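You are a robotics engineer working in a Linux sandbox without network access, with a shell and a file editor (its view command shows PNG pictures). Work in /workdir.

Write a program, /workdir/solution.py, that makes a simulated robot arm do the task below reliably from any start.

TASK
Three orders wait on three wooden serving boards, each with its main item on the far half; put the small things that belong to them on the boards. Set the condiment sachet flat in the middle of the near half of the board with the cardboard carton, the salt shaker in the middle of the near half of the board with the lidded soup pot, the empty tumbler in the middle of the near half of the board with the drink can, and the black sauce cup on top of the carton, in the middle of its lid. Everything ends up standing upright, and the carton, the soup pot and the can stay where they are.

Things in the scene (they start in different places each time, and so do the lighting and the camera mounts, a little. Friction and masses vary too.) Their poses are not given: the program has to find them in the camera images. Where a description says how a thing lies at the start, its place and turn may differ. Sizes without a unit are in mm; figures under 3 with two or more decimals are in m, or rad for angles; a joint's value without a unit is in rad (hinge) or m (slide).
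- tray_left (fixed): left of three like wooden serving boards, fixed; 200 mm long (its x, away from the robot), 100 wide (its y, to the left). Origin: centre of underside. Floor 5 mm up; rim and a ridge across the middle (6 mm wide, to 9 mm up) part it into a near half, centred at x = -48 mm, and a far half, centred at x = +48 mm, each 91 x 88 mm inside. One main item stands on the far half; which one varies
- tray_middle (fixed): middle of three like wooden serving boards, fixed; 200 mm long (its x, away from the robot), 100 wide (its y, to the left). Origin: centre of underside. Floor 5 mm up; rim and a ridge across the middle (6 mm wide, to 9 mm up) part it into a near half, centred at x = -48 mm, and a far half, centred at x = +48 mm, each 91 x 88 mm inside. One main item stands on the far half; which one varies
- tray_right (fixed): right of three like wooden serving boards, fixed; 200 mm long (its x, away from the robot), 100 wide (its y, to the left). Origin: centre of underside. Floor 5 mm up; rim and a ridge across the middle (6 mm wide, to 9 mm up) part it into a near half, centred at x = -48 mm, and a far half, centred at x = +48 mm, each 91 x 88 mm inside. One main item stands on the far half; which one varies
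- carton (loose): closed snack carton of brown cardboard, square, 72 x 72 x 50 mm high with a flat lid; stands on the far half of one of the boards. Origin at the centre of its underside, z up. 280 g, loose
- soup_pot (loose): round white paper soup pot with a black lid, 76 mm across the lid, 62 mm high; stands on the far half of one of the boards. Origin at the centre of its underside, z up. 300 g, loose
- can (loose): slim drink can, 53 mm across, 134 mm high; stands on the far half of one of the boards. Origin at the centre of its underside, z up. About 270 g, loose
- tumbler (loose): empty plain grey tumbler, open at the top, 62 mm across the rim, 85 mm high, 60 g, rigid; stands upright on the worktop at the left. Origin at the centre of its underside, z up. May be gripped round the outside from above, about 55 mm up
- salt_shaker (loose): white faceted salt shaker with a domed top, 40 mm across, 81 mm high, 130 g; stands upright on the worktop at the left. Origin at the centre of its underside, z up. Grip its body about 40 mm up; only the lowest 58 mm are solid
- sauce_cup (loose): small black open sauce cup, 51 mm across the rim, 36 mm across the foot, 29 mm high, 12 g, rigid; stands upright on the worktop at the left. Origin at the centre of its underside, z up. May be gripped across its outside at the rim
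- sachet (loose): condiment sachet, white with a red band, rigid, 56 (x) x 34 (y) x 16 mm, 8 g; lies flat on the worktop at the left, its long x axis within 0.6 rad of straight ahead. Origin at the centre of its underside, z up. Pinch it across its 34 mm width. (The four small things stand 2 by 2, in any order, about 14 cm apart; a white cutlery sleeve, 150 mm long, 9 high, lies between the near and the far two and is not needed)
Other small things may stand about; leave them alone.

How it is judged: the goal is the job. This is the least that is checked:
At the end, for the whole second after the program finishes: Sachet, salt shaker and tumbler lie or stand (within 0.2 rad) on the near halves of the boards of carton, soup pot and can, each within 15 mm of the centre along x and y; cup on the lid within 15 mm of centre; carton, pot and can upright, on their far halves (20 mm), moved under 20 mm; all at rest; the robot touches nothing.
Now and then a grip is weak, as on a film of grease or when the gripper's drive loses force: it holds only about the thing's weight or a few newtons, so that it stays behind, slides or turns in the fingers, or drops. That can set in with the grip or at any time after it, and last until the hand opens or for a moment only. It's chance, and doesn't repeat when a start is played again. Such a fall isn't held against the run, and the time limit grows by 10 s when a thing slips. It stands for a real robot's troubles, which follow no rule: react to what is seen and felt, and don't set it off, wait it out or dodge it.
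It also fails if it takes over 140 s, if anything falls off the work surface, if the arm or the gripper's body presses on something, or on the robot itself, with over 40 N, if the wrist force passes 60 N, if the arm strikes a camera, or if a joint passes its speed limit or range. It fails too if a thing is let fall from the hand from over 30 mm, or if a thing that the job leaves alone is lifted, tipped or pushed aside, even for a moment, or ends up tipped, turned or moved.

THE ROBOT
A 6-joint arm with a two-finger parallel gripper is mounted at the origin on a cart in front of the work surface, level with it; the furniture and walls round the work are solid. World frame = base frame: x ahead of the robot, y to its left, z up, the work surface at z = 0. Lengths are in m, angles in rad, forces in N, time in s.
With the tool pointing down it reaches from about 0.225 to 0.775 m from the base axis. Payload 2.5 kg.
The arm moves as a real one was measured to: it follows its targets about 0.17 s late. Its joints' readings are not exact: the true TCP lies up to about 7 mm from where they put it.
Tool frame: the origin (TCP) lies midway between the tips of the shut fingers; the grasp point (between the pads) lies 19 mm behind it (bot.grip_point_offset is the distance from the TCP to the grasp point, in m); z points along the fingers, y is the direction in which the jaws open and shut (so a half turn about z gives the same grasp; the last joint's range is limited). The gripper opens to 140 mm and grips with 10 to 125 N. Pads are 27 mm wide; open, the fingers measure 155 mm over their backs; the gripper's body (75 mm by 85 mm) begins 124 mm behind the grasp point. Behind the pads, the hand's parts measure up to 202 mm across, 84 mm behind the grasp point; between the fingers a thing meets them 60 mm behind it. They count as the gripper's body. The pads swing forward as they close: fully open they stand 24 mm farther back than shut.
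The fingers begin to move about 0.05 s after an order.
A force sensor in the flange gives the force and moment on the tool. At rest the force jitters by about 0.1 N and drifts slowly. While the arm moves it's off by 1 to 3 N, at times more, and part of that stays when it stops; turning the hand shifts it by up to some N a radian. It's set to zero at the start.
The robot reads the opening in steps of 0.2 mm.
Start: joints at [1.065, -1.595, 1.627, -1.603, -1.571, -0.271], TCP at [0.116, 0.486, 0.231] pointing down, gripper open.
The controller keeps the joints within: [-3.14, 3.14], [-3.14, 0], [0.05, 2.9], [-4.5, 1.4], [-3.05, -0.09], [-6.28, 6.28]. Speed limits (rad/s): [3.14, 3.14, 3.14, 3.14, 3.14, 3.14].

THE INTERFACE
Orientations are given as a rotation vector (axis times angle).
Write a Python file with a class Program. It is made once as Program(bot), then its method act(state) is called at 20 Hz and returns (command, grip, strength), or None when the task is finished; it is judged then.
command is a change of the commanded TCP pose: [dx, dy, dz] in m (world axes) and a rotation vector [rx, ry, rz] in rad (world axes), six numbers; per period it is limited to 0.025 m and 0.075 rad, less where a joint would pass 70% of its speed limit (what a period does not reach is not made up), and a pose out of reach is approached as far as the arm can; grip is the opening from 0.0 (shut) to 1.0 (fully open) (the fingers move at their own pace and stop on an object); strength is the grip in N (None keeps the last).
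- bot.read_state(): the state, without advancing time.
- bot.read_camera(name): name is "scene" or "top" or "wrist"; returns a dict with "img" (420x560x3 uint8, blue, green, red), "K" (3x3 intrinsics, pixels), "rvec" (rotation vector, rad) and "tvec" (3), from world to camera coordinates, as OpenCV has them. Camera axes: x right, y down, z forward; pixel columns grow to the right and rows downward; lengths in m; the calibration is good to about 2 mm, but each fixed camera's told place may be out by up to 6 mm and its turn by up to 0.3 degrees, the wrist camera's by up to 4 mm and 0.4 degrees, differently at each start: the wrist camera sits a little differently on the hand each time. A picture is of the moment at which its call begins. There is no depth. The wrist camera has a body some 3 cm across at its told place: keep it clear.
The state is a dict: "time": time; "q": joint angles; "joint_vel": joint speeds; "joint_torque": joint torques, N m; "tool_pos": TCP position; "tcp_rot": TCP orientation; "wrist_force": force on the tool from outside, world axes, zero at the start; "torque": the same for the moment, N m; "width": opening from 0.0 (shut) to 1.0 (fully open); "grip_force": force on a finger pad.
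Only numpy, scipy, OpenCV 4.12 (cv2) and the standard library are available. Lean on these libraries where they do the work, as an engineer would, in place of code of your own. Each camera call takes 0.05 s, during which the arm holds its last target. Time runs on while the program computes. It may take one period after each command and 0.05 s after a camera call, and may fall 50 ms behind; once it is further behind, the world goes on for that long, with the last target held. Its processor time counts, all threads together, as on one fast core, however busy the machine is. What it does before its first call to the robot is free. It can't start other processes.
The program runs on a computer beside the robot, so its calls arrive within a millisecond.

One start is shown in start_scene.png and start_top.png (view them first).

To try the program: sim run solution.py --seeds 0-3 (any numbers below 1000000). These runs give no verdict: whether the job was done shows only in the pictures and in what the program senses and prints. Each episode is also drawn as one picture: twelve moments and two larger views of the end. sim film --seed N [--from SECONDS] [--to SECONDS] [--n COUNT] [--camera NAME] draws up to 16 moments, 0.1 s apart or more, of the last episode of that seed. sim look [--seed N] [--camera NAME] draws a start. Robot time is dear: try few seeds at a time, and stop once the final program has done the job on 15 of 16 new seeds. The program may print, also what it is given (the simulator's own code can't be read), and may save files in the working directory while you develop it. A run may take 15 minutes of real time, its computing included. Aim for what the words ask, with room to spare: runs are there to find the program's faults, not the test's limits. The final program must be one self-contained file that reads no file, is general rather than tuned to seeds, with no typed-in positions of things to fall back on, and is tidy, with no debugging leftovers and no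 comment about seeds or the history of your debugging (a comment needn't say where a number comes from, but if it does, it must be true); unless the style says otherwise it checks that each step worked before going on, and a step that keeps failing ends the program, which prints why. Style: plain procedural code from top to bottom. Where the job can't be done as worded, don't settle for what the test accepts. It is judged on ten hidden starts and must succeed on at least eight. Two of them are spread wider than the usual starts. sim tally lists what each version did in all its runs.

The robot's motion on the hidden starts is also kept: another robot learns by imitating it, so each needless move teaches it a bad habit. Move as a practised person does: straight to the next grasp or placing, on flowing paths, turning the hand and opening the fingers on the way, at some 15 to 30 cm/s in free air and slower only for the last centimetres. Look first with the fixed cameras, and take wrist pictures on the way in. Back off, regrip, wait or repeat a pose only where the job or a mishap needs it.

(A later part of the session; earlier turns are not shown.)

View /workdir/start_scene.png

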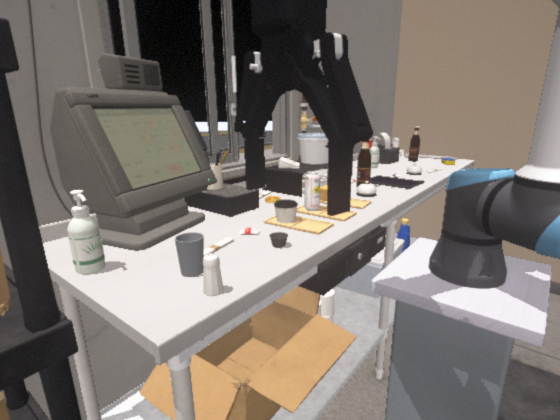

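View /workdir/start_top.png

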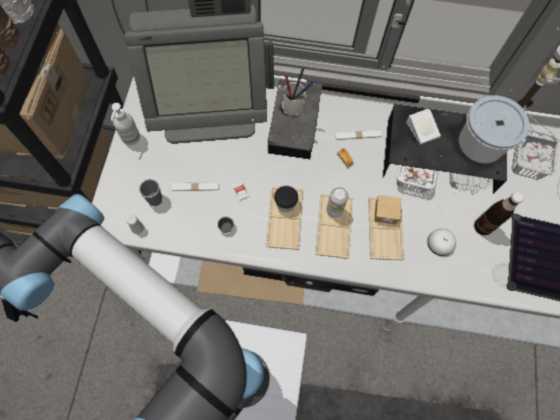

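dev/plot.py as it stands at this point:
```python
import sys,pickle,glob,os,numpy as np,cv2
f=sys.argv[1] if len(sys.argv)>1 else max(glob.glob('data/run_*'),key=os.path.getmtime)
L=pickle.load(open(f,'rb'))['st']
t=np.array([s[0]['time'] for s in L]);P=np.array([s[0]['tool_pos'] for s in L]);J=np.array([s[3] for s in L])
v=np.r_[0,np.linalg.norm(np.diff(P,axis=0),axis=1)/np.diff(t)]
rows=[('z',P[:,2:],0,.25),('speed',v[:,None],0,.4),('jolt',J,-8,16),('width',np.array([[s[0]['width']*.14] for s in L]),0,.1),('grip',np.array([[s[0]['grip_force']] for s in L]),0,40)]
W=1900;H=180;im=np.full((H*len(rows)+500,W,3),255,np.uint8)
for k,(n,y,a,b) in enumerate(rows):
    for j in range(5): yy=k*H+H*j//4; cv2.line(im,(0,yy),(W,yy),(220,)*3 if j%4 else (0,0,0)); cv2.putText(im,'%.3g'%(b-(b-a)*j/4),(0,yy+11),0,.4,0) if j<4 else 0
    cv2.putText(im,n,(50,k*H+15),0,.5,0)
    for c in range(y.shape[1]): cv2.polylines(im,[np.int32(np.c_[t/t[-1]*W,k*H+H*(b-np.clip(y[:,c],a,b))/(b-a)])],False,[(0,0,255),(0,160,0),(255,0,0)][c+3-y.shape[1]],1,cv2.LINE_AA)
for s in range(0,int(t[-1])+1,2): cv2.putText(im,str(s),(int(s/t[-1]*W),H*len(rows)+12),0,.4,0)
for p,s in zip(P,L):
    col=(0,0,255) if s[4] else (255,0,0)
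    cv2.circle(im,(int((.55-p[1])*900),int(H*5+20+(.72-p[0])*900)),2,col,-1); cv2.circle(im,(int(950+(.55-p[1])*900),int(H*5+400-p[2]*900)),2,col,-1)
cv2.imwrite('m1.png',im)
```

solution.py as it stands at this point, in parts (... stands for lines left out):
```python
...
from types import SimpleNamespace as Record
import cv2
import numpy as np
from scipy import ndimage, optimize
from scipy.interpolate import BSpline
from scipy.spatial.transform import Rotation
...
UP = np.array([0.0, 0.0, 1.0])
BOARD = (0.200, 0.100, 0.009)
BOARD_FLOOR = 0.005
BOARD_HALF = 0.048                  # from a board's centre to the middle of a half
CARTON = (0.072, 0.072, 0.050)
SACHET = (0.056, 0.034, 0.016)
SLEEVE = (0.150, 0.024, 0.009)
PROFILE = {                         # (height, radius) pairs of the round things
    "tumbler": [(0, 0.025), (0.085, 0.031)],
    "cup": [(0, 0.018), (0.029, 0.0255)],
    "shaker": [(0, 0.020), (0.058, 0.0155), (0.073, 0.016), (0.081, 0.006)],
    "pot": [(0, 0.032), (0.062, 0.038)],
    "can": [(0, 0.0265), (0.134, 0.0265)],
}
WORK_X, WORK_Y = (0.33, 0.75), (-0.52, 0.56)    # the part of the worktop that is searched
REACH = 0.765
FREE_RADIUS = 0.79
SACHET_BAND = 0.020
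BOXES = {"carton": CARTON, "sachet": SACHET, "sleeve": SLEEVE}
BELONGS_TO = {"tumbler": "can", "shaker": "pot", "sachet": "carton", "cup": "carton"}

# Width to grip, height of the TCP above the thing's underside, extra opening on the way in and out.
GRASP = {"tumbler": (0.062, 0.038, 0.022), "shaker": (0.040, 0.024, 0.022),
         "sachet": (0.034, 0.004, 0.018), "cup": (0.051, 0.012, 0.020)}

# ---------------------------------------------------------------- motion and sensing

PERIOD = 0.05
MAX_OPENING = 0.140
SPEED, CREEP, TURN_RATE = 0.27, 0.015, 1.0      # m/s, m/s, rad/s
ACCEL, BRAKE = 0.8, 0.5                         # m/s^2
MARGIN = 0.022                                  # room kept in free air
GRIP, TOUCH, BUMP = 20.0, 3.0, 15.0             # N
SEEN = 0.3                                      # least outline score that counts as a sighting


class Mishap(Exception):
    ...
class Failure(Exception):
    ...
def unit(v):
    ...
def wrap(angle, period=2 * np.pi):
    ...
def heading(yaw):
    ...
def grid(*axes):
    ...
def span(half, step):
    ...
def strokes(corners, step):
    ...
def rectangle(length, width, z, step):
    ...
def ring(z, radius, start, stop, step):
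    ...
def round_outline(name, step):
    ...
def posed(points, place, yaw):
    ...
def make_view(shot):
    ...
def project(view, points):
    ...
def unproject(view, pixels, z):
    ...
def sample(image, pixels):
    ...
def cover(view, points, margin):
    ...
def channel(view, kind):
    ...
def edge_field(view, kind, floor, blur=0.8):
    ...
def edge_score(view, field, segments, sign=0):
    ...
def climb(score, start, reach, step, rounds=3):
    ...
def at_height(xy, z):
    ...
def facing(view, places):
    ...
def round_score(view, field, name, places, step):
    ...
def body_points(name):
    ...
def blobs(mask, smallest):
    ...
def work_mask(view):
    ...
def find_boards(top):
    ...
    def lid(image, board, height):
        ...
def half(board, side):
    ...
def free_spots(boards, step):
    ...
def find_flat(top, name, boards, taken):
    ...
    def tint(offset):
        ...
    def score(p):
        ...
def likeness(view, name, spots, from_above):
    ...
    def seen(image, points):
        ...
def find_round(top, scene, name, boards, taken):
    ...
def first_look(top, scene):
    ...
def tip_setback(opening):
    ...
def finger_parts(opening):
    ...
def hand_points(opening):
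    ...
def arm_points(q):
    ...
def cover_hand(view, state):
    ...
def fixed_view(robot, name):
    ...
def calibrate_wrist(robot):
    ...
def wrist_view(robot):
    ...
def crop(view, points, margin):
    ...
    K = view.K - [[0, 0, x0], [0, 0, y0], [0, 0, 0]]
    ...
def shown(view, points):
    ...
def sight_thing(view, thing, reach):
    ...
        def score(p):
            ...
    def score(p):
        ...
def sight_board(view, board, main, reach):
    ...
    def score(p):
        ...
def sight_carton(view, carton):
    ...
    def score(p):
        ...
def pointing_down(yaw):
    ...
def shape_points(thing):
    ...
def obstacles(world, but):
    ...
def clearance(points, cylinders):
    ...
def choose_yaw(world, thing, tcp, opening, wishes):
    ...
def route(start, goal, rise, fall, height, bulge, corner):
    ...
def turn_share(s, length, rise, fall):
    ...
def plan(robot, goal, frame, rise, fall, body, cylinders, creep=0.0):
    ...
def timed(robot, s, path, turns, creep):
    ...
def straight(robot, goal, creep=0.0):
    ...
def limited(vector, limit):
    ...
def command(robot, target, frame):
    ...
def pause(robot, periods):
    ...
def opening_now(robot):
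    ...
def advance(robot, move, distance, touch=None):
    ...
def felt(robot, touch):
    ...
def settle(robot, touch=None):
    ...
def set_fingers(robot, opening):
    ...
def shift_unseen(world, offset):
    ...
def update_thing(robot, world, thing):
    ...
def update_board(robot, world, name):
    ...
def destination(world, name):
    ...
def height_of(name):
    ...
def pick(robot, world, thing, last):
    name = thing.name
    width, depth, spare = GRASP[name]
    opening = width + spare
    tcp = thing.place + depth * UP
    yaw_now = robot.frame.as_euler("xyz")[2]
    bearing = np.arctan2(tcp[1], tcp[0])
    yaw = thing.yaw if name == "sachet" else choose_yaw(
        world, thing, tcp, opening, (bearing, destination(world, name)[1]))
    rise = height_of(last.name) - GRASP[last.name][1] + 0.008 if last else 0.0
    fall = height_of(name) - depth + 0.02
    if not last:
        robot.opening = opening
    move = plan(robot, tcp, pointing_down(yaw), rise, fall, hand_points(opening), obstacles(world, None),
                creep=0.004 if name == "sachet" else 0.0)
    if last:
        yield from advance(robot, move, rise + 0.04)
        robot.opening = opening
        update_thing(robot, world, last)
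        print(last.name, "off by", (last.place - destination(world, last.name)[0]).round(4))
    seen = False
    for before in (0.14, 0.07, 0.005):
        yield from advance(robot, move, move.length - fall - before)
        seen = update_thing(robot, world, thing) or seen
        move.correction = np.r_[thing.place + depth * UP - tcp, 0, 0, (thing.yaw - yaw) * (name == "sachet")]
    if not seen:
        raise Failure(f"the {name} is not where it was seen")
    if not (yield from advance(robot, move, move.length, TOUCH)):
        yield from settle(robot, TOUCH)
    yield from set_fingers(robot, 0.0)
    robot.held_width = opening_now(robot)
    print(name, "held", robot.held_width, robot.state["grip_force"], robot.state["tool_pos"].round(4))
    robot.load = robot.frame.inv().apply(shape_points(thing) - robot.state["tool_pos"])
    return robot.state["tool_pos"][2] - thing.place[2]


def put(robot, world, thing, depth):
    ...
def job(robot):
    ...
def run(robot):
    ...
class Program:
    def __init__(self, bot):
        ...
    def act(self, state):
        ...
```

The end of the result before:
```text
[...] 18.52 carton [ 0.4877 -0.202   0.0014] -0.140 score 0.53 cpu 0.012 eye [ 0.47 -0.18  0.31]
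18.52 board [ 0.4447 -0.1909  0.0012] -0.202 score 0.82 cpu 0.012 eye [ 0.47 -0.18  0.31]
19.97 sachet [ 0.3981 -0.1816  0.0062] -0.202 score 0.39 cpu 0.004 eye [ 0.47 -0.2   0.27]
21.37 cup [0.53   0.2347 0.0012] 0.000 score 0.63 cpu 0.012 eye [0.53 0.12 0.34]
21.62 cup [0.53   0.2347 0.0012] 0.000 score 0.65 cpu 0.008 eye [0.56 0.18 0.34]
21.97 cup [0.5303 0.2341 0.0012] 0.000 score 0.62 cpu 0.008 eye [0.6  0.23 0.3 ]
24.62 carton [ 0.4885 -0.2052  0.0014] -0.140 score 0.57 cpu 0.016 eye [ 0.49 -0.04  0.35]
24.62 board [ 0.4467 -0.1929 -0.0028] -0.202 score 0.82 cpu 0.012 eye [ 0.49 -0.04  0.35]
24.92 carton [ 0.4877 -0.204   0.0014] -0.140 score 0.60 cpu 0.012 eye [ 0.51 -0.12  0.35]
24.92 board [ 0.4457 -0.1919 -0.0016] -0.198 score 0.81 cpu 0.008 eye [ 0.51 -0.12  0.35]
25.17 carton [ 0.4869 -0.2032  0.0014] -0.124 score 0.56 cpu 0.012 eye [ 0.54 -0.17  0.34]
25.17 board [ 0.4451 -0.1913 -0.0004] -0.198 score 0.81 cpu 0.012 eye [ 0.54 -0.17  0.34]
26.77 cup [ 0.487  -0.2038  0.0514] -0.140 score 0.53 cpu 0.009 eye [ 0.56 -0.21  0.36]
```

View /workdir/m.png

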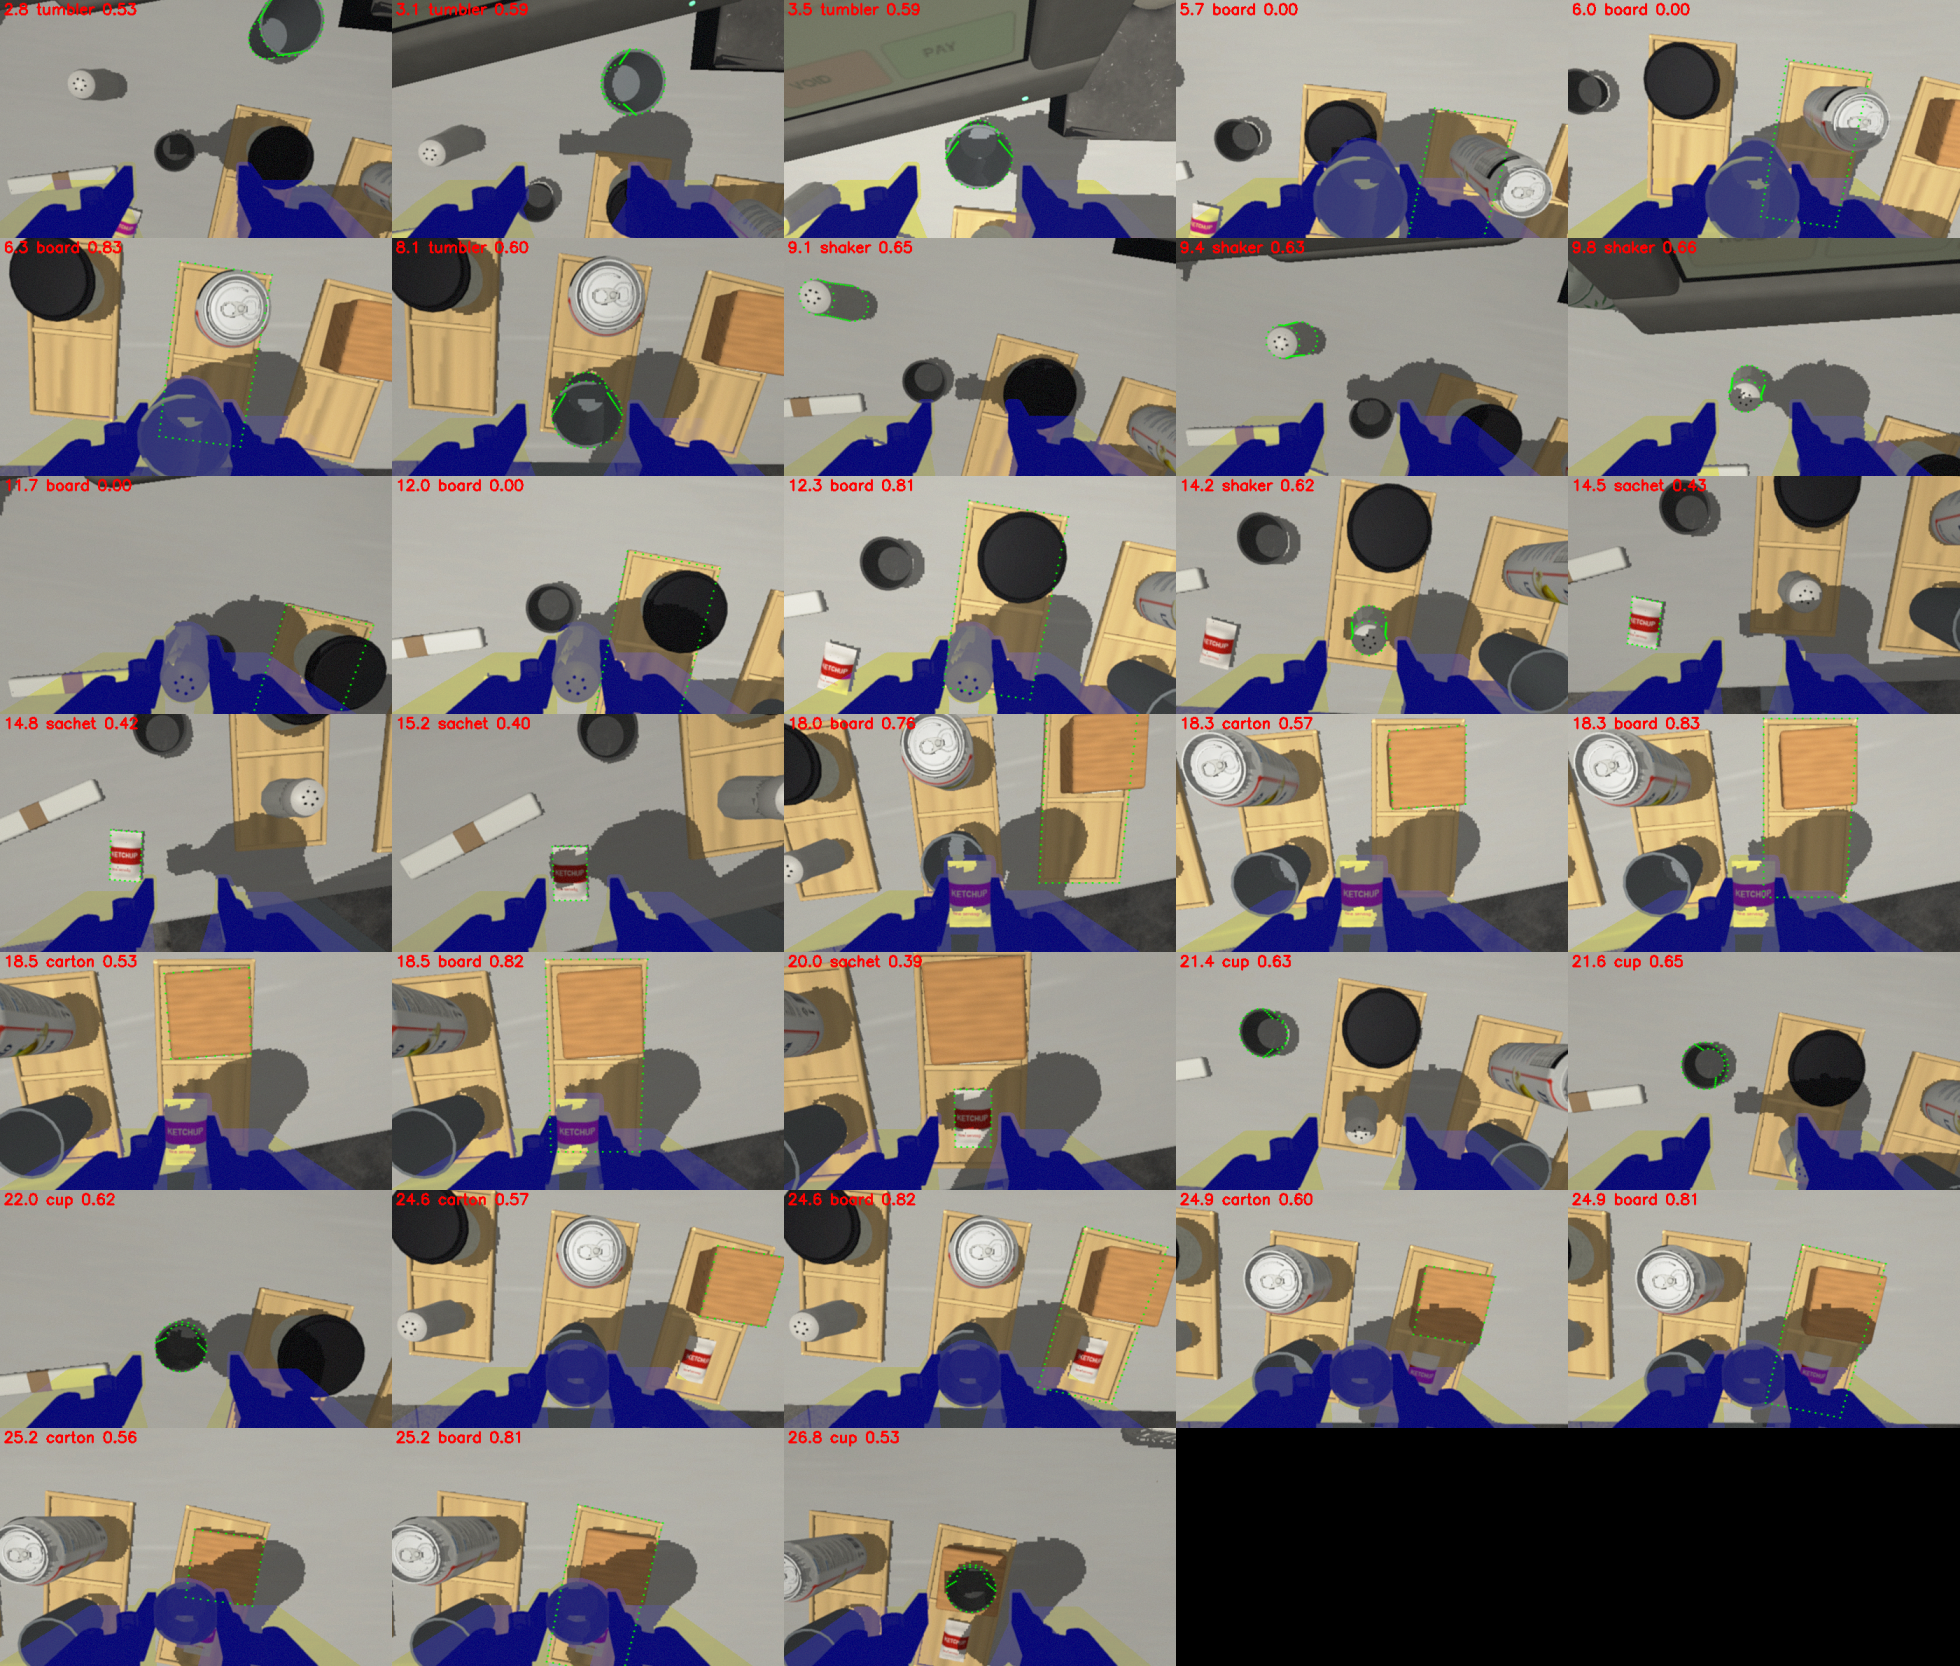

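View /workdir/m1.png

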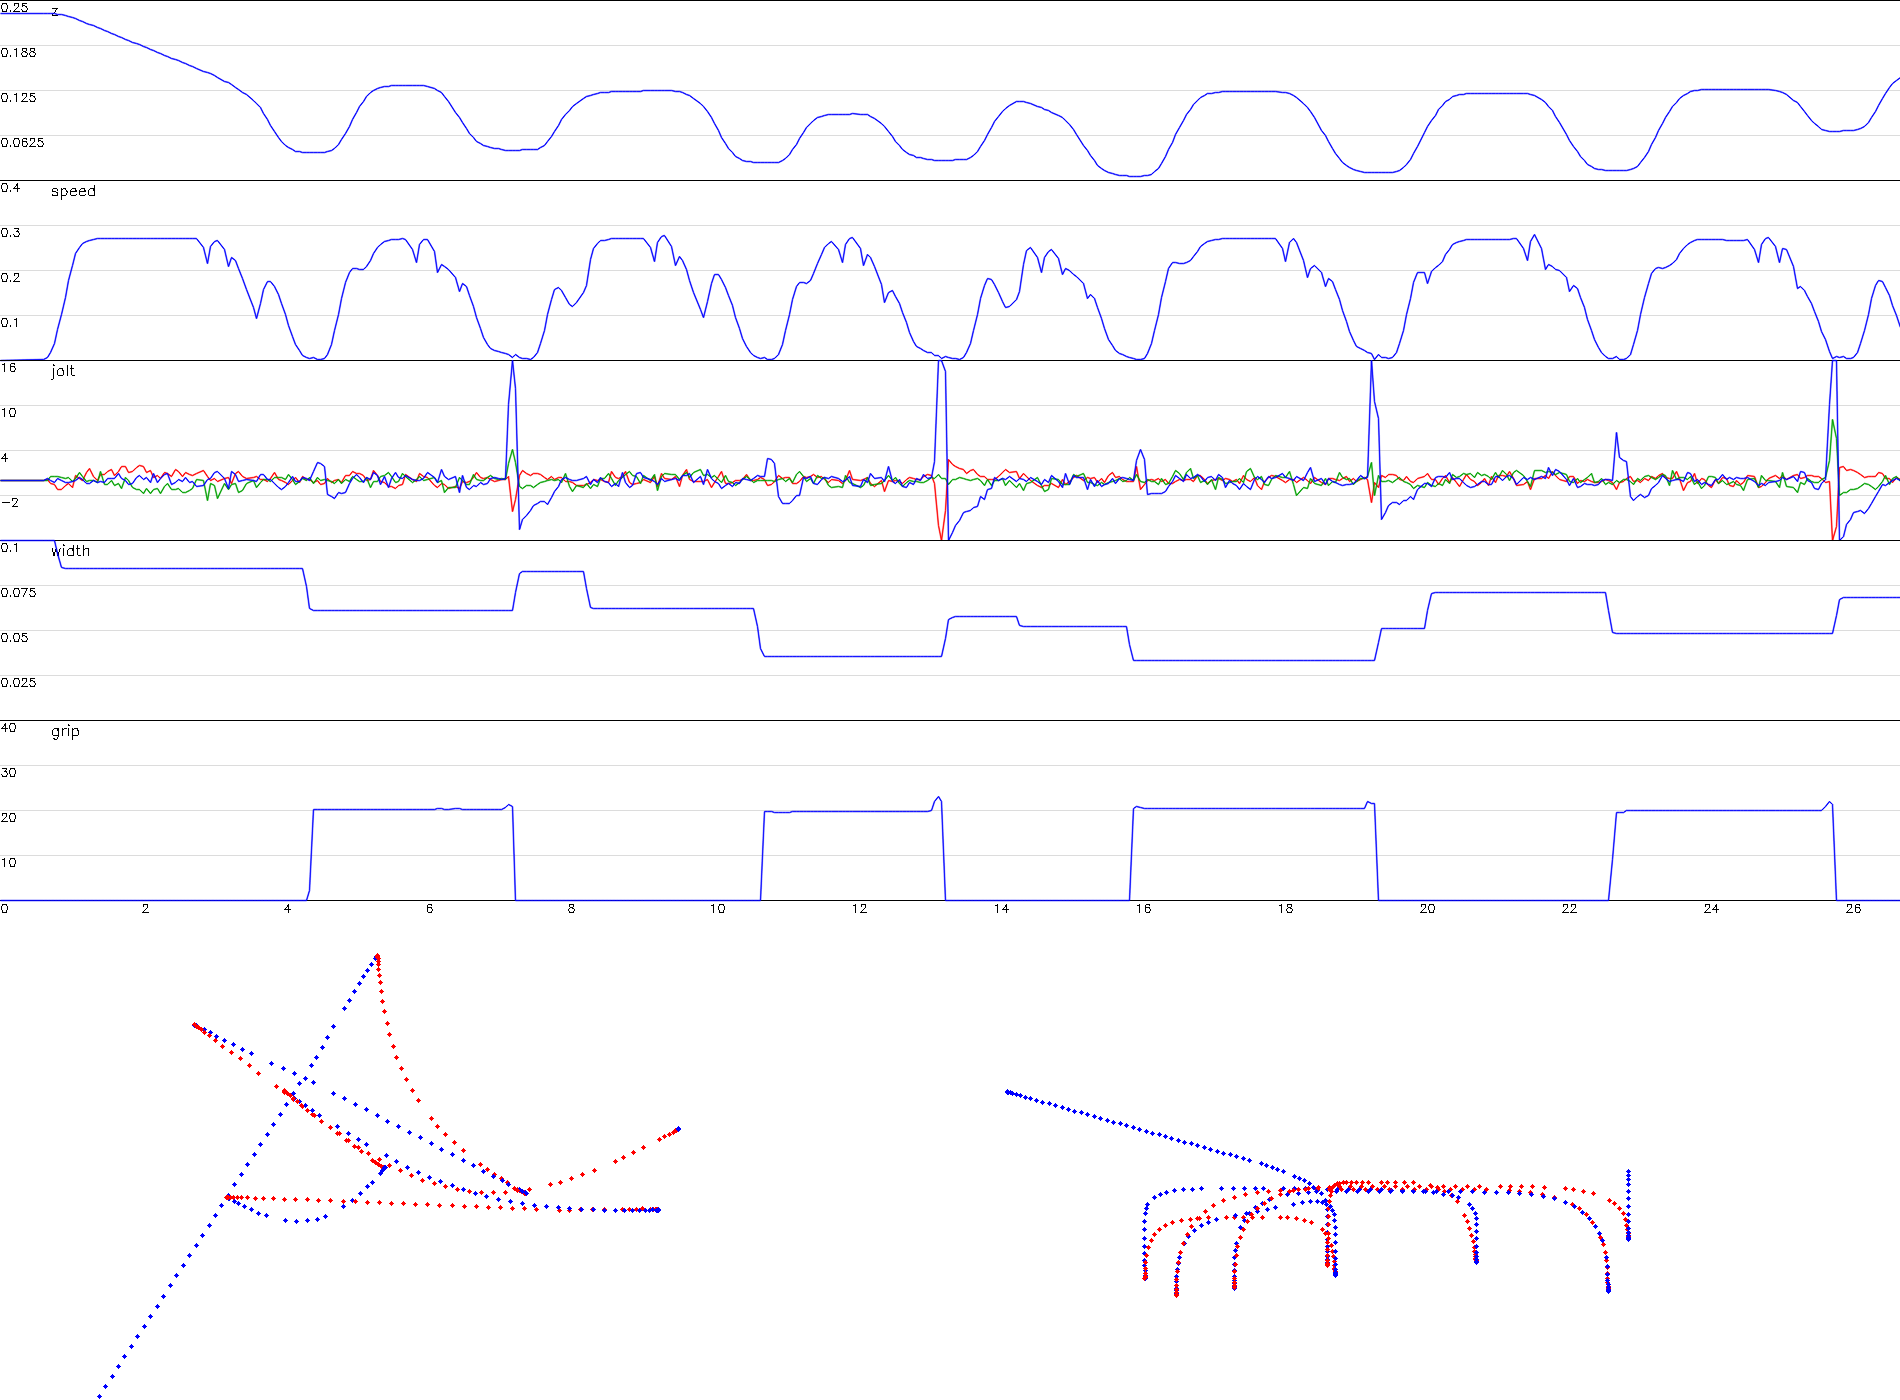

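```bash
cd /workdir; python3 - <<'E'
import pickle,glob
exec(open('solution.py').read())
L=pickle.load(open(glob.glob('data/run_*')[0],'rb'))
V=[s[1] for s in L['sight']]
def tri(obs):
    A=np.zeros((3,3));b=np.zeros(3)
    for v,p in obs:
        d=unit(unproject(v,np.array(p),0)-v.eye);M=np.eye(3)-np.outer(d,d);A+=M;b+=M@v.eye
    return np.linalg.solve(A,b)
print('led',tri([(V[1],(429,4)),(V[2],(344,141))]))
cv2.imwrite('m.png',np.vstack([np.hstack([V[1].img,V[2].img,V[9].img]),np.hstack([cv2.resize(V[18].img[0:140,200:386],(560,420),interpolation=0),cv2.resize(V[18].img[150:290,200:386],(560,420),interpolation=0),cv2.resize(V[17].img[140:280,350:536],(560,420),interpolation=0)])]))
E
sed -e 's/"sachet": (0.034, 0.004, 0.018)/"sachet": (0.034, -0.010, 0.018)/; s/creep=0.004 if/creep=0.021 if/; s/CREEP, TURN_RATE = 0.27, 0.015/CREEP, TURN_RATE = 0.27, 0.012/' dev/run.py > dev/run_touch.py; time sim run dev/run_touch.py --seeds 1-6
```

View /workdir/m.png

```text
led [0.73680175 0.101116   0.14444615]
seed 1: ran (32.65 s, 0.55 s of it while the program computed)
  peaks (forces smoothed over 0.04 s; joint_speed as a share of its limit): {'wrist_N': 34.24, 'joint_speed': 0.39}
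  printed:
    [4.1] shaker held 0.034884000000000005 19.82387357510902 [0.5901 0.2452 0.0243]
    [8.1] shaker touched True dz -0.0006821496835291395 spot z 0.005 0.0058000000000000005 pick level 0.0
    [9.1] shaker off by [0.0002 0.     0.    ]
    [13.3] tumbler held 0.059849999999999993 20.245389311979643 [0.4509 0.4702 0.0391]
    [16.6] tumbler touched True dz -0.0016307568692130459 spot z 0.0058000000000000005 0.004600000000000001 pick level 0.0008000000000000004
    [17.6] tumbler off by [0.     0.0004 0.    ]
    [20.1] sachet held 0.033003000000000005 23.607561214012094 [0.5751 0.1722 0.0042]
    [23.4] sachet touched True dz -0.0008509617786107912 spot z 0.004600000000000001 0.0054 pick level -0.00039999999999999953
    [24.1] sachet off by [-0.0015 -0.0005  0.    ]
    [27.1] cup held 0.047880000000000006 19.500125585519328 [0.4722 0.2761 0.0127]
    [30.3] cup touched True dz 3.492702715562901e-05 spot z 0.0558 0.0558 pick level 0.0004000000000000005
    [31.3] cup off by [-0.0007 -0.0009  0.    ]
    log /workdir/data/run_7281345252.pkl
seed 2: ran (29.08 s, 0.43 s of it while the program computed)
  peaks (forces smoothed over 0.04 s; joint_speed as a share of its limit): {'wrist_N': 28.7, 'joint_speed': 0.25}
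  printed:
    [3.8] shaker held 0.035055 19.48662982438691 [0.4754 0.2207 0.0243]
    [6.6] shaker touched True dz -0.000705282494007909 spot z 0.005 0.0074 pick level 0.0
    [7.6] shaker off by [0.0002 0.0004 0.    ]
    [10.6] tumbler held 0.06156000000000001 19.952517937272205 [0.6431 0.2469 0.0407]
    [13.0] tumbler touched True dz -0.001751493710990433 spot z 0.0073999999999999995 0.006999999999999999 pick level 0.0023999999999999994
    [13.9] tumbler off by [-0.0002  0.      0.    ]
    [16.4] sachet held 0.033003000000000005 21.67348928800493 [0.4955 0.3007 0.0041]
    [19.4] sachet touched True dz -0.0010147062273137067 spot z 0.006999999999999999 0.006199999999999999 pick level 0.001999999999999999
    [20.1] sachet off by [-0.002   0.0003  0.    ]
    [22.9] cup held 0.048051 19.51686907964106 [0.4249 0.4144 0.0135]
    [26.7] cup touched False dz -0.007053596364524725 spot z 0.0534 0.0534 pick level 0.0011999999999999992
    [27.7] cup off by [-0.0011 -0.0004  0.    ]
    log /workdir/data/run_7302417756.pkl
seed 3: ran (28.36 s, 0.51 s of it while the program computed)
  peaks (forces smoothed over 0.04 s; joint_speed as a share of its limit): {'wrist_N': 26.01, 'joint_speed': 0.25}
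  printed:
    [4.0] shaker held 0.034371 19.796474854520056 [0.4555 0.1528 0.0243]
    [6.8] shaker touched True dz 1.468982098907709e-05 spot z 0.005 0.0014000000000000002 pick level 0.0
    [7.8] shaker off by [-0.0011 -0.0002  0.    ]
    [11.2] tumbler held 0.061218 19.697771803239448 [0.4234 0.3175 0.0347]
    [14.1] tumbler touched True dz -0.0006713654969600497 spot z 0.0014000000000000002 0.001 pick level -0.0036
    [15.1] tumbler off by [0.     0.0017 0.    ]
    [18.2] sachet held 0.033003000000000005 23.947305929032154 [0.4813 0.4057 0.0045]
    [20.9] sachet touched True dz -0.0015461327240861196 spot z 0.001 0.0058 pick level -0.004
    [21.7] sachet off by [0.0008 0.     0.    ]
    [23.8] cup held 0.048222 19.696053637562727 [0.6463 0.2424 0.0131]
    [26.0] cup touched True dz 0.0015848979062654672 spot z 0.0526 0.0526 pick level 0.0007999999999999999
    [27.0] cup off by [-0.0004  0.      0.    ]
    log /workdir/data/run_7273514747.pkl
seed 4: ran (27.8 s, 0.55 s of it while the program computed)
  peaks (forces smoothed over 0.04 s; joint_speed as a share of its limit): {'wrist_N': 29.06, 'joint_speed': 0.27}
  printed:
    [3.6] shaker held 0.034713 19.893205234548077 [0.5052 0.4638 0.0243]
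    [7.5] shaker touched True dz -0.0018373375938795615 spot z 0.005 0.0038000000000000004 pick level 0.0
    [8.5] shaker off by [-0.0011  0.0006  0.    ]
    [11.4] tumbler held 0.060192 19.84126506475434 [0.5232 0.1958 0.0371]
    [13.4] tumbler touched True dz -0.0008983571298405782 spot z 0.0038000000000000004 0.005 pick level -0.0012
    [14.4] tumbler off by [ 0.0002 -0.0006  0.    ]
    [16.9] sachet held 0.033003000000000005 21.546462377450553 [0.5598 0.3608 0.0048]
    [20.3] sachet touched True dz -0.0017310854607202886 spot z 0.005 0.0058000000000000005 pick level 1.0842021724855044e-19
    [21.0] sachet off by [0. 0. 0.]
    [23.2] cup held 0.048051 19.64707366321818 [0.6447 0.1164 0.0131]
    [25.4] cup touched True dz 2.871380090241349e-05 spot z 0.0546 0.0546 pick level 0.0008000000000000001
    [26.4] cup off by [-0.0006  0.      0.    ]
    log /workdir/data/run_7275671426.pkl
seed 5: ran (13.76 s, 0.56 s of it while the program computed)
  peaks (forces smoothed over 0.04 s; joint_speed as a share of its limit): {'wrist_N': 19.49, 'joint_speed': 0.19}
  printed:
    [4.5] tumbler held 0.06070500000000001 19.96625239942432 [0.6442 0.1249 0.0383]
    [7.5] tumbler touched True dz -0.0010953039301445713 spot z 0.005 0.0066 pick level 0.0
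    [8.4] tumbler off by [-0.0017  0.0004  0.    ]
    [10.9] shaker held 0.034713 19.599463756894693 [0.4784 0.1143 0.0259]
    [11.5] Stopped: it slipped out of the fingers.
    log /workdir/data/run_7315540296.pkl
seed 6: ran (26.85 s, 0.35 s of it while the program computed)
  peaks (forces smoothed over 0.04 s; joint_speed as a share of its limit): {'wrist_N': 31.13, 'joint_speed': 0.32}
  printed:
    [4.3] shaker held 0.034713 19.80373464873992 [0.5109 0.287  0.0243]
    [7.2] shaker touched True dz -0.0006112741367434553 spot z 0.005 0.0054 pick level 0.0
    [8.2] shaker off by [-0.0009  0.      0.    ]
    [11.4] tumbler held 0.060876000000000006 19.9577629170426 [0.4881 0.3744 0.0387]
    [14.2] tumbler touched True dz -0.0010338070095024868 spot z 0.0054 0.0038000000000000004 pick level 0.00039999999999999996
    [15.2] tumbler off by [-0.0004  0.0004  0.    ]
    [17.8] sachet held 0.033003000000000005 23.977979359187884 [0.5953 0.3093 0.0048]
    [19.9] sachet touched True dz -0.0011940729552840125 spot z 0.0038000000000000004 0.004600000000000001 pick level -0.0011999999999999995
    [20.7] sachet off by [-0.0005  0.0003  0.    ]
    [22.3] cup held 0.048051 19.379689208435593 [0.3775 0.2506 0.0119]
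    [24.5] cup touched True dz 0.0007624054039707256 spot z 0.0546 0.0546 pick level -0.0003999999999999994
    [25.5] cup off by [-0.0004  0.      0.    ]
    log /workdir/data/run_7326006580.pkl
seed 1 drawn, picture: /workdir/pics/film_56_1.png
seed 2 drawn, picture: /workdir/pics/film_56_2.png
seed 3 drawn, picture: /workdir/pics/film_56_3.png
seed 4 drawn, picture: /workdir/pics/film_56_4.png
seed 5 drawn, picture: /workdir/pics/film_56_5.png
seed 6 drawn, picture: /workdir/pics/film_56_6.png
6 run

real	2m16.278s
user	0m0.040s
sys	0m0.004s
```

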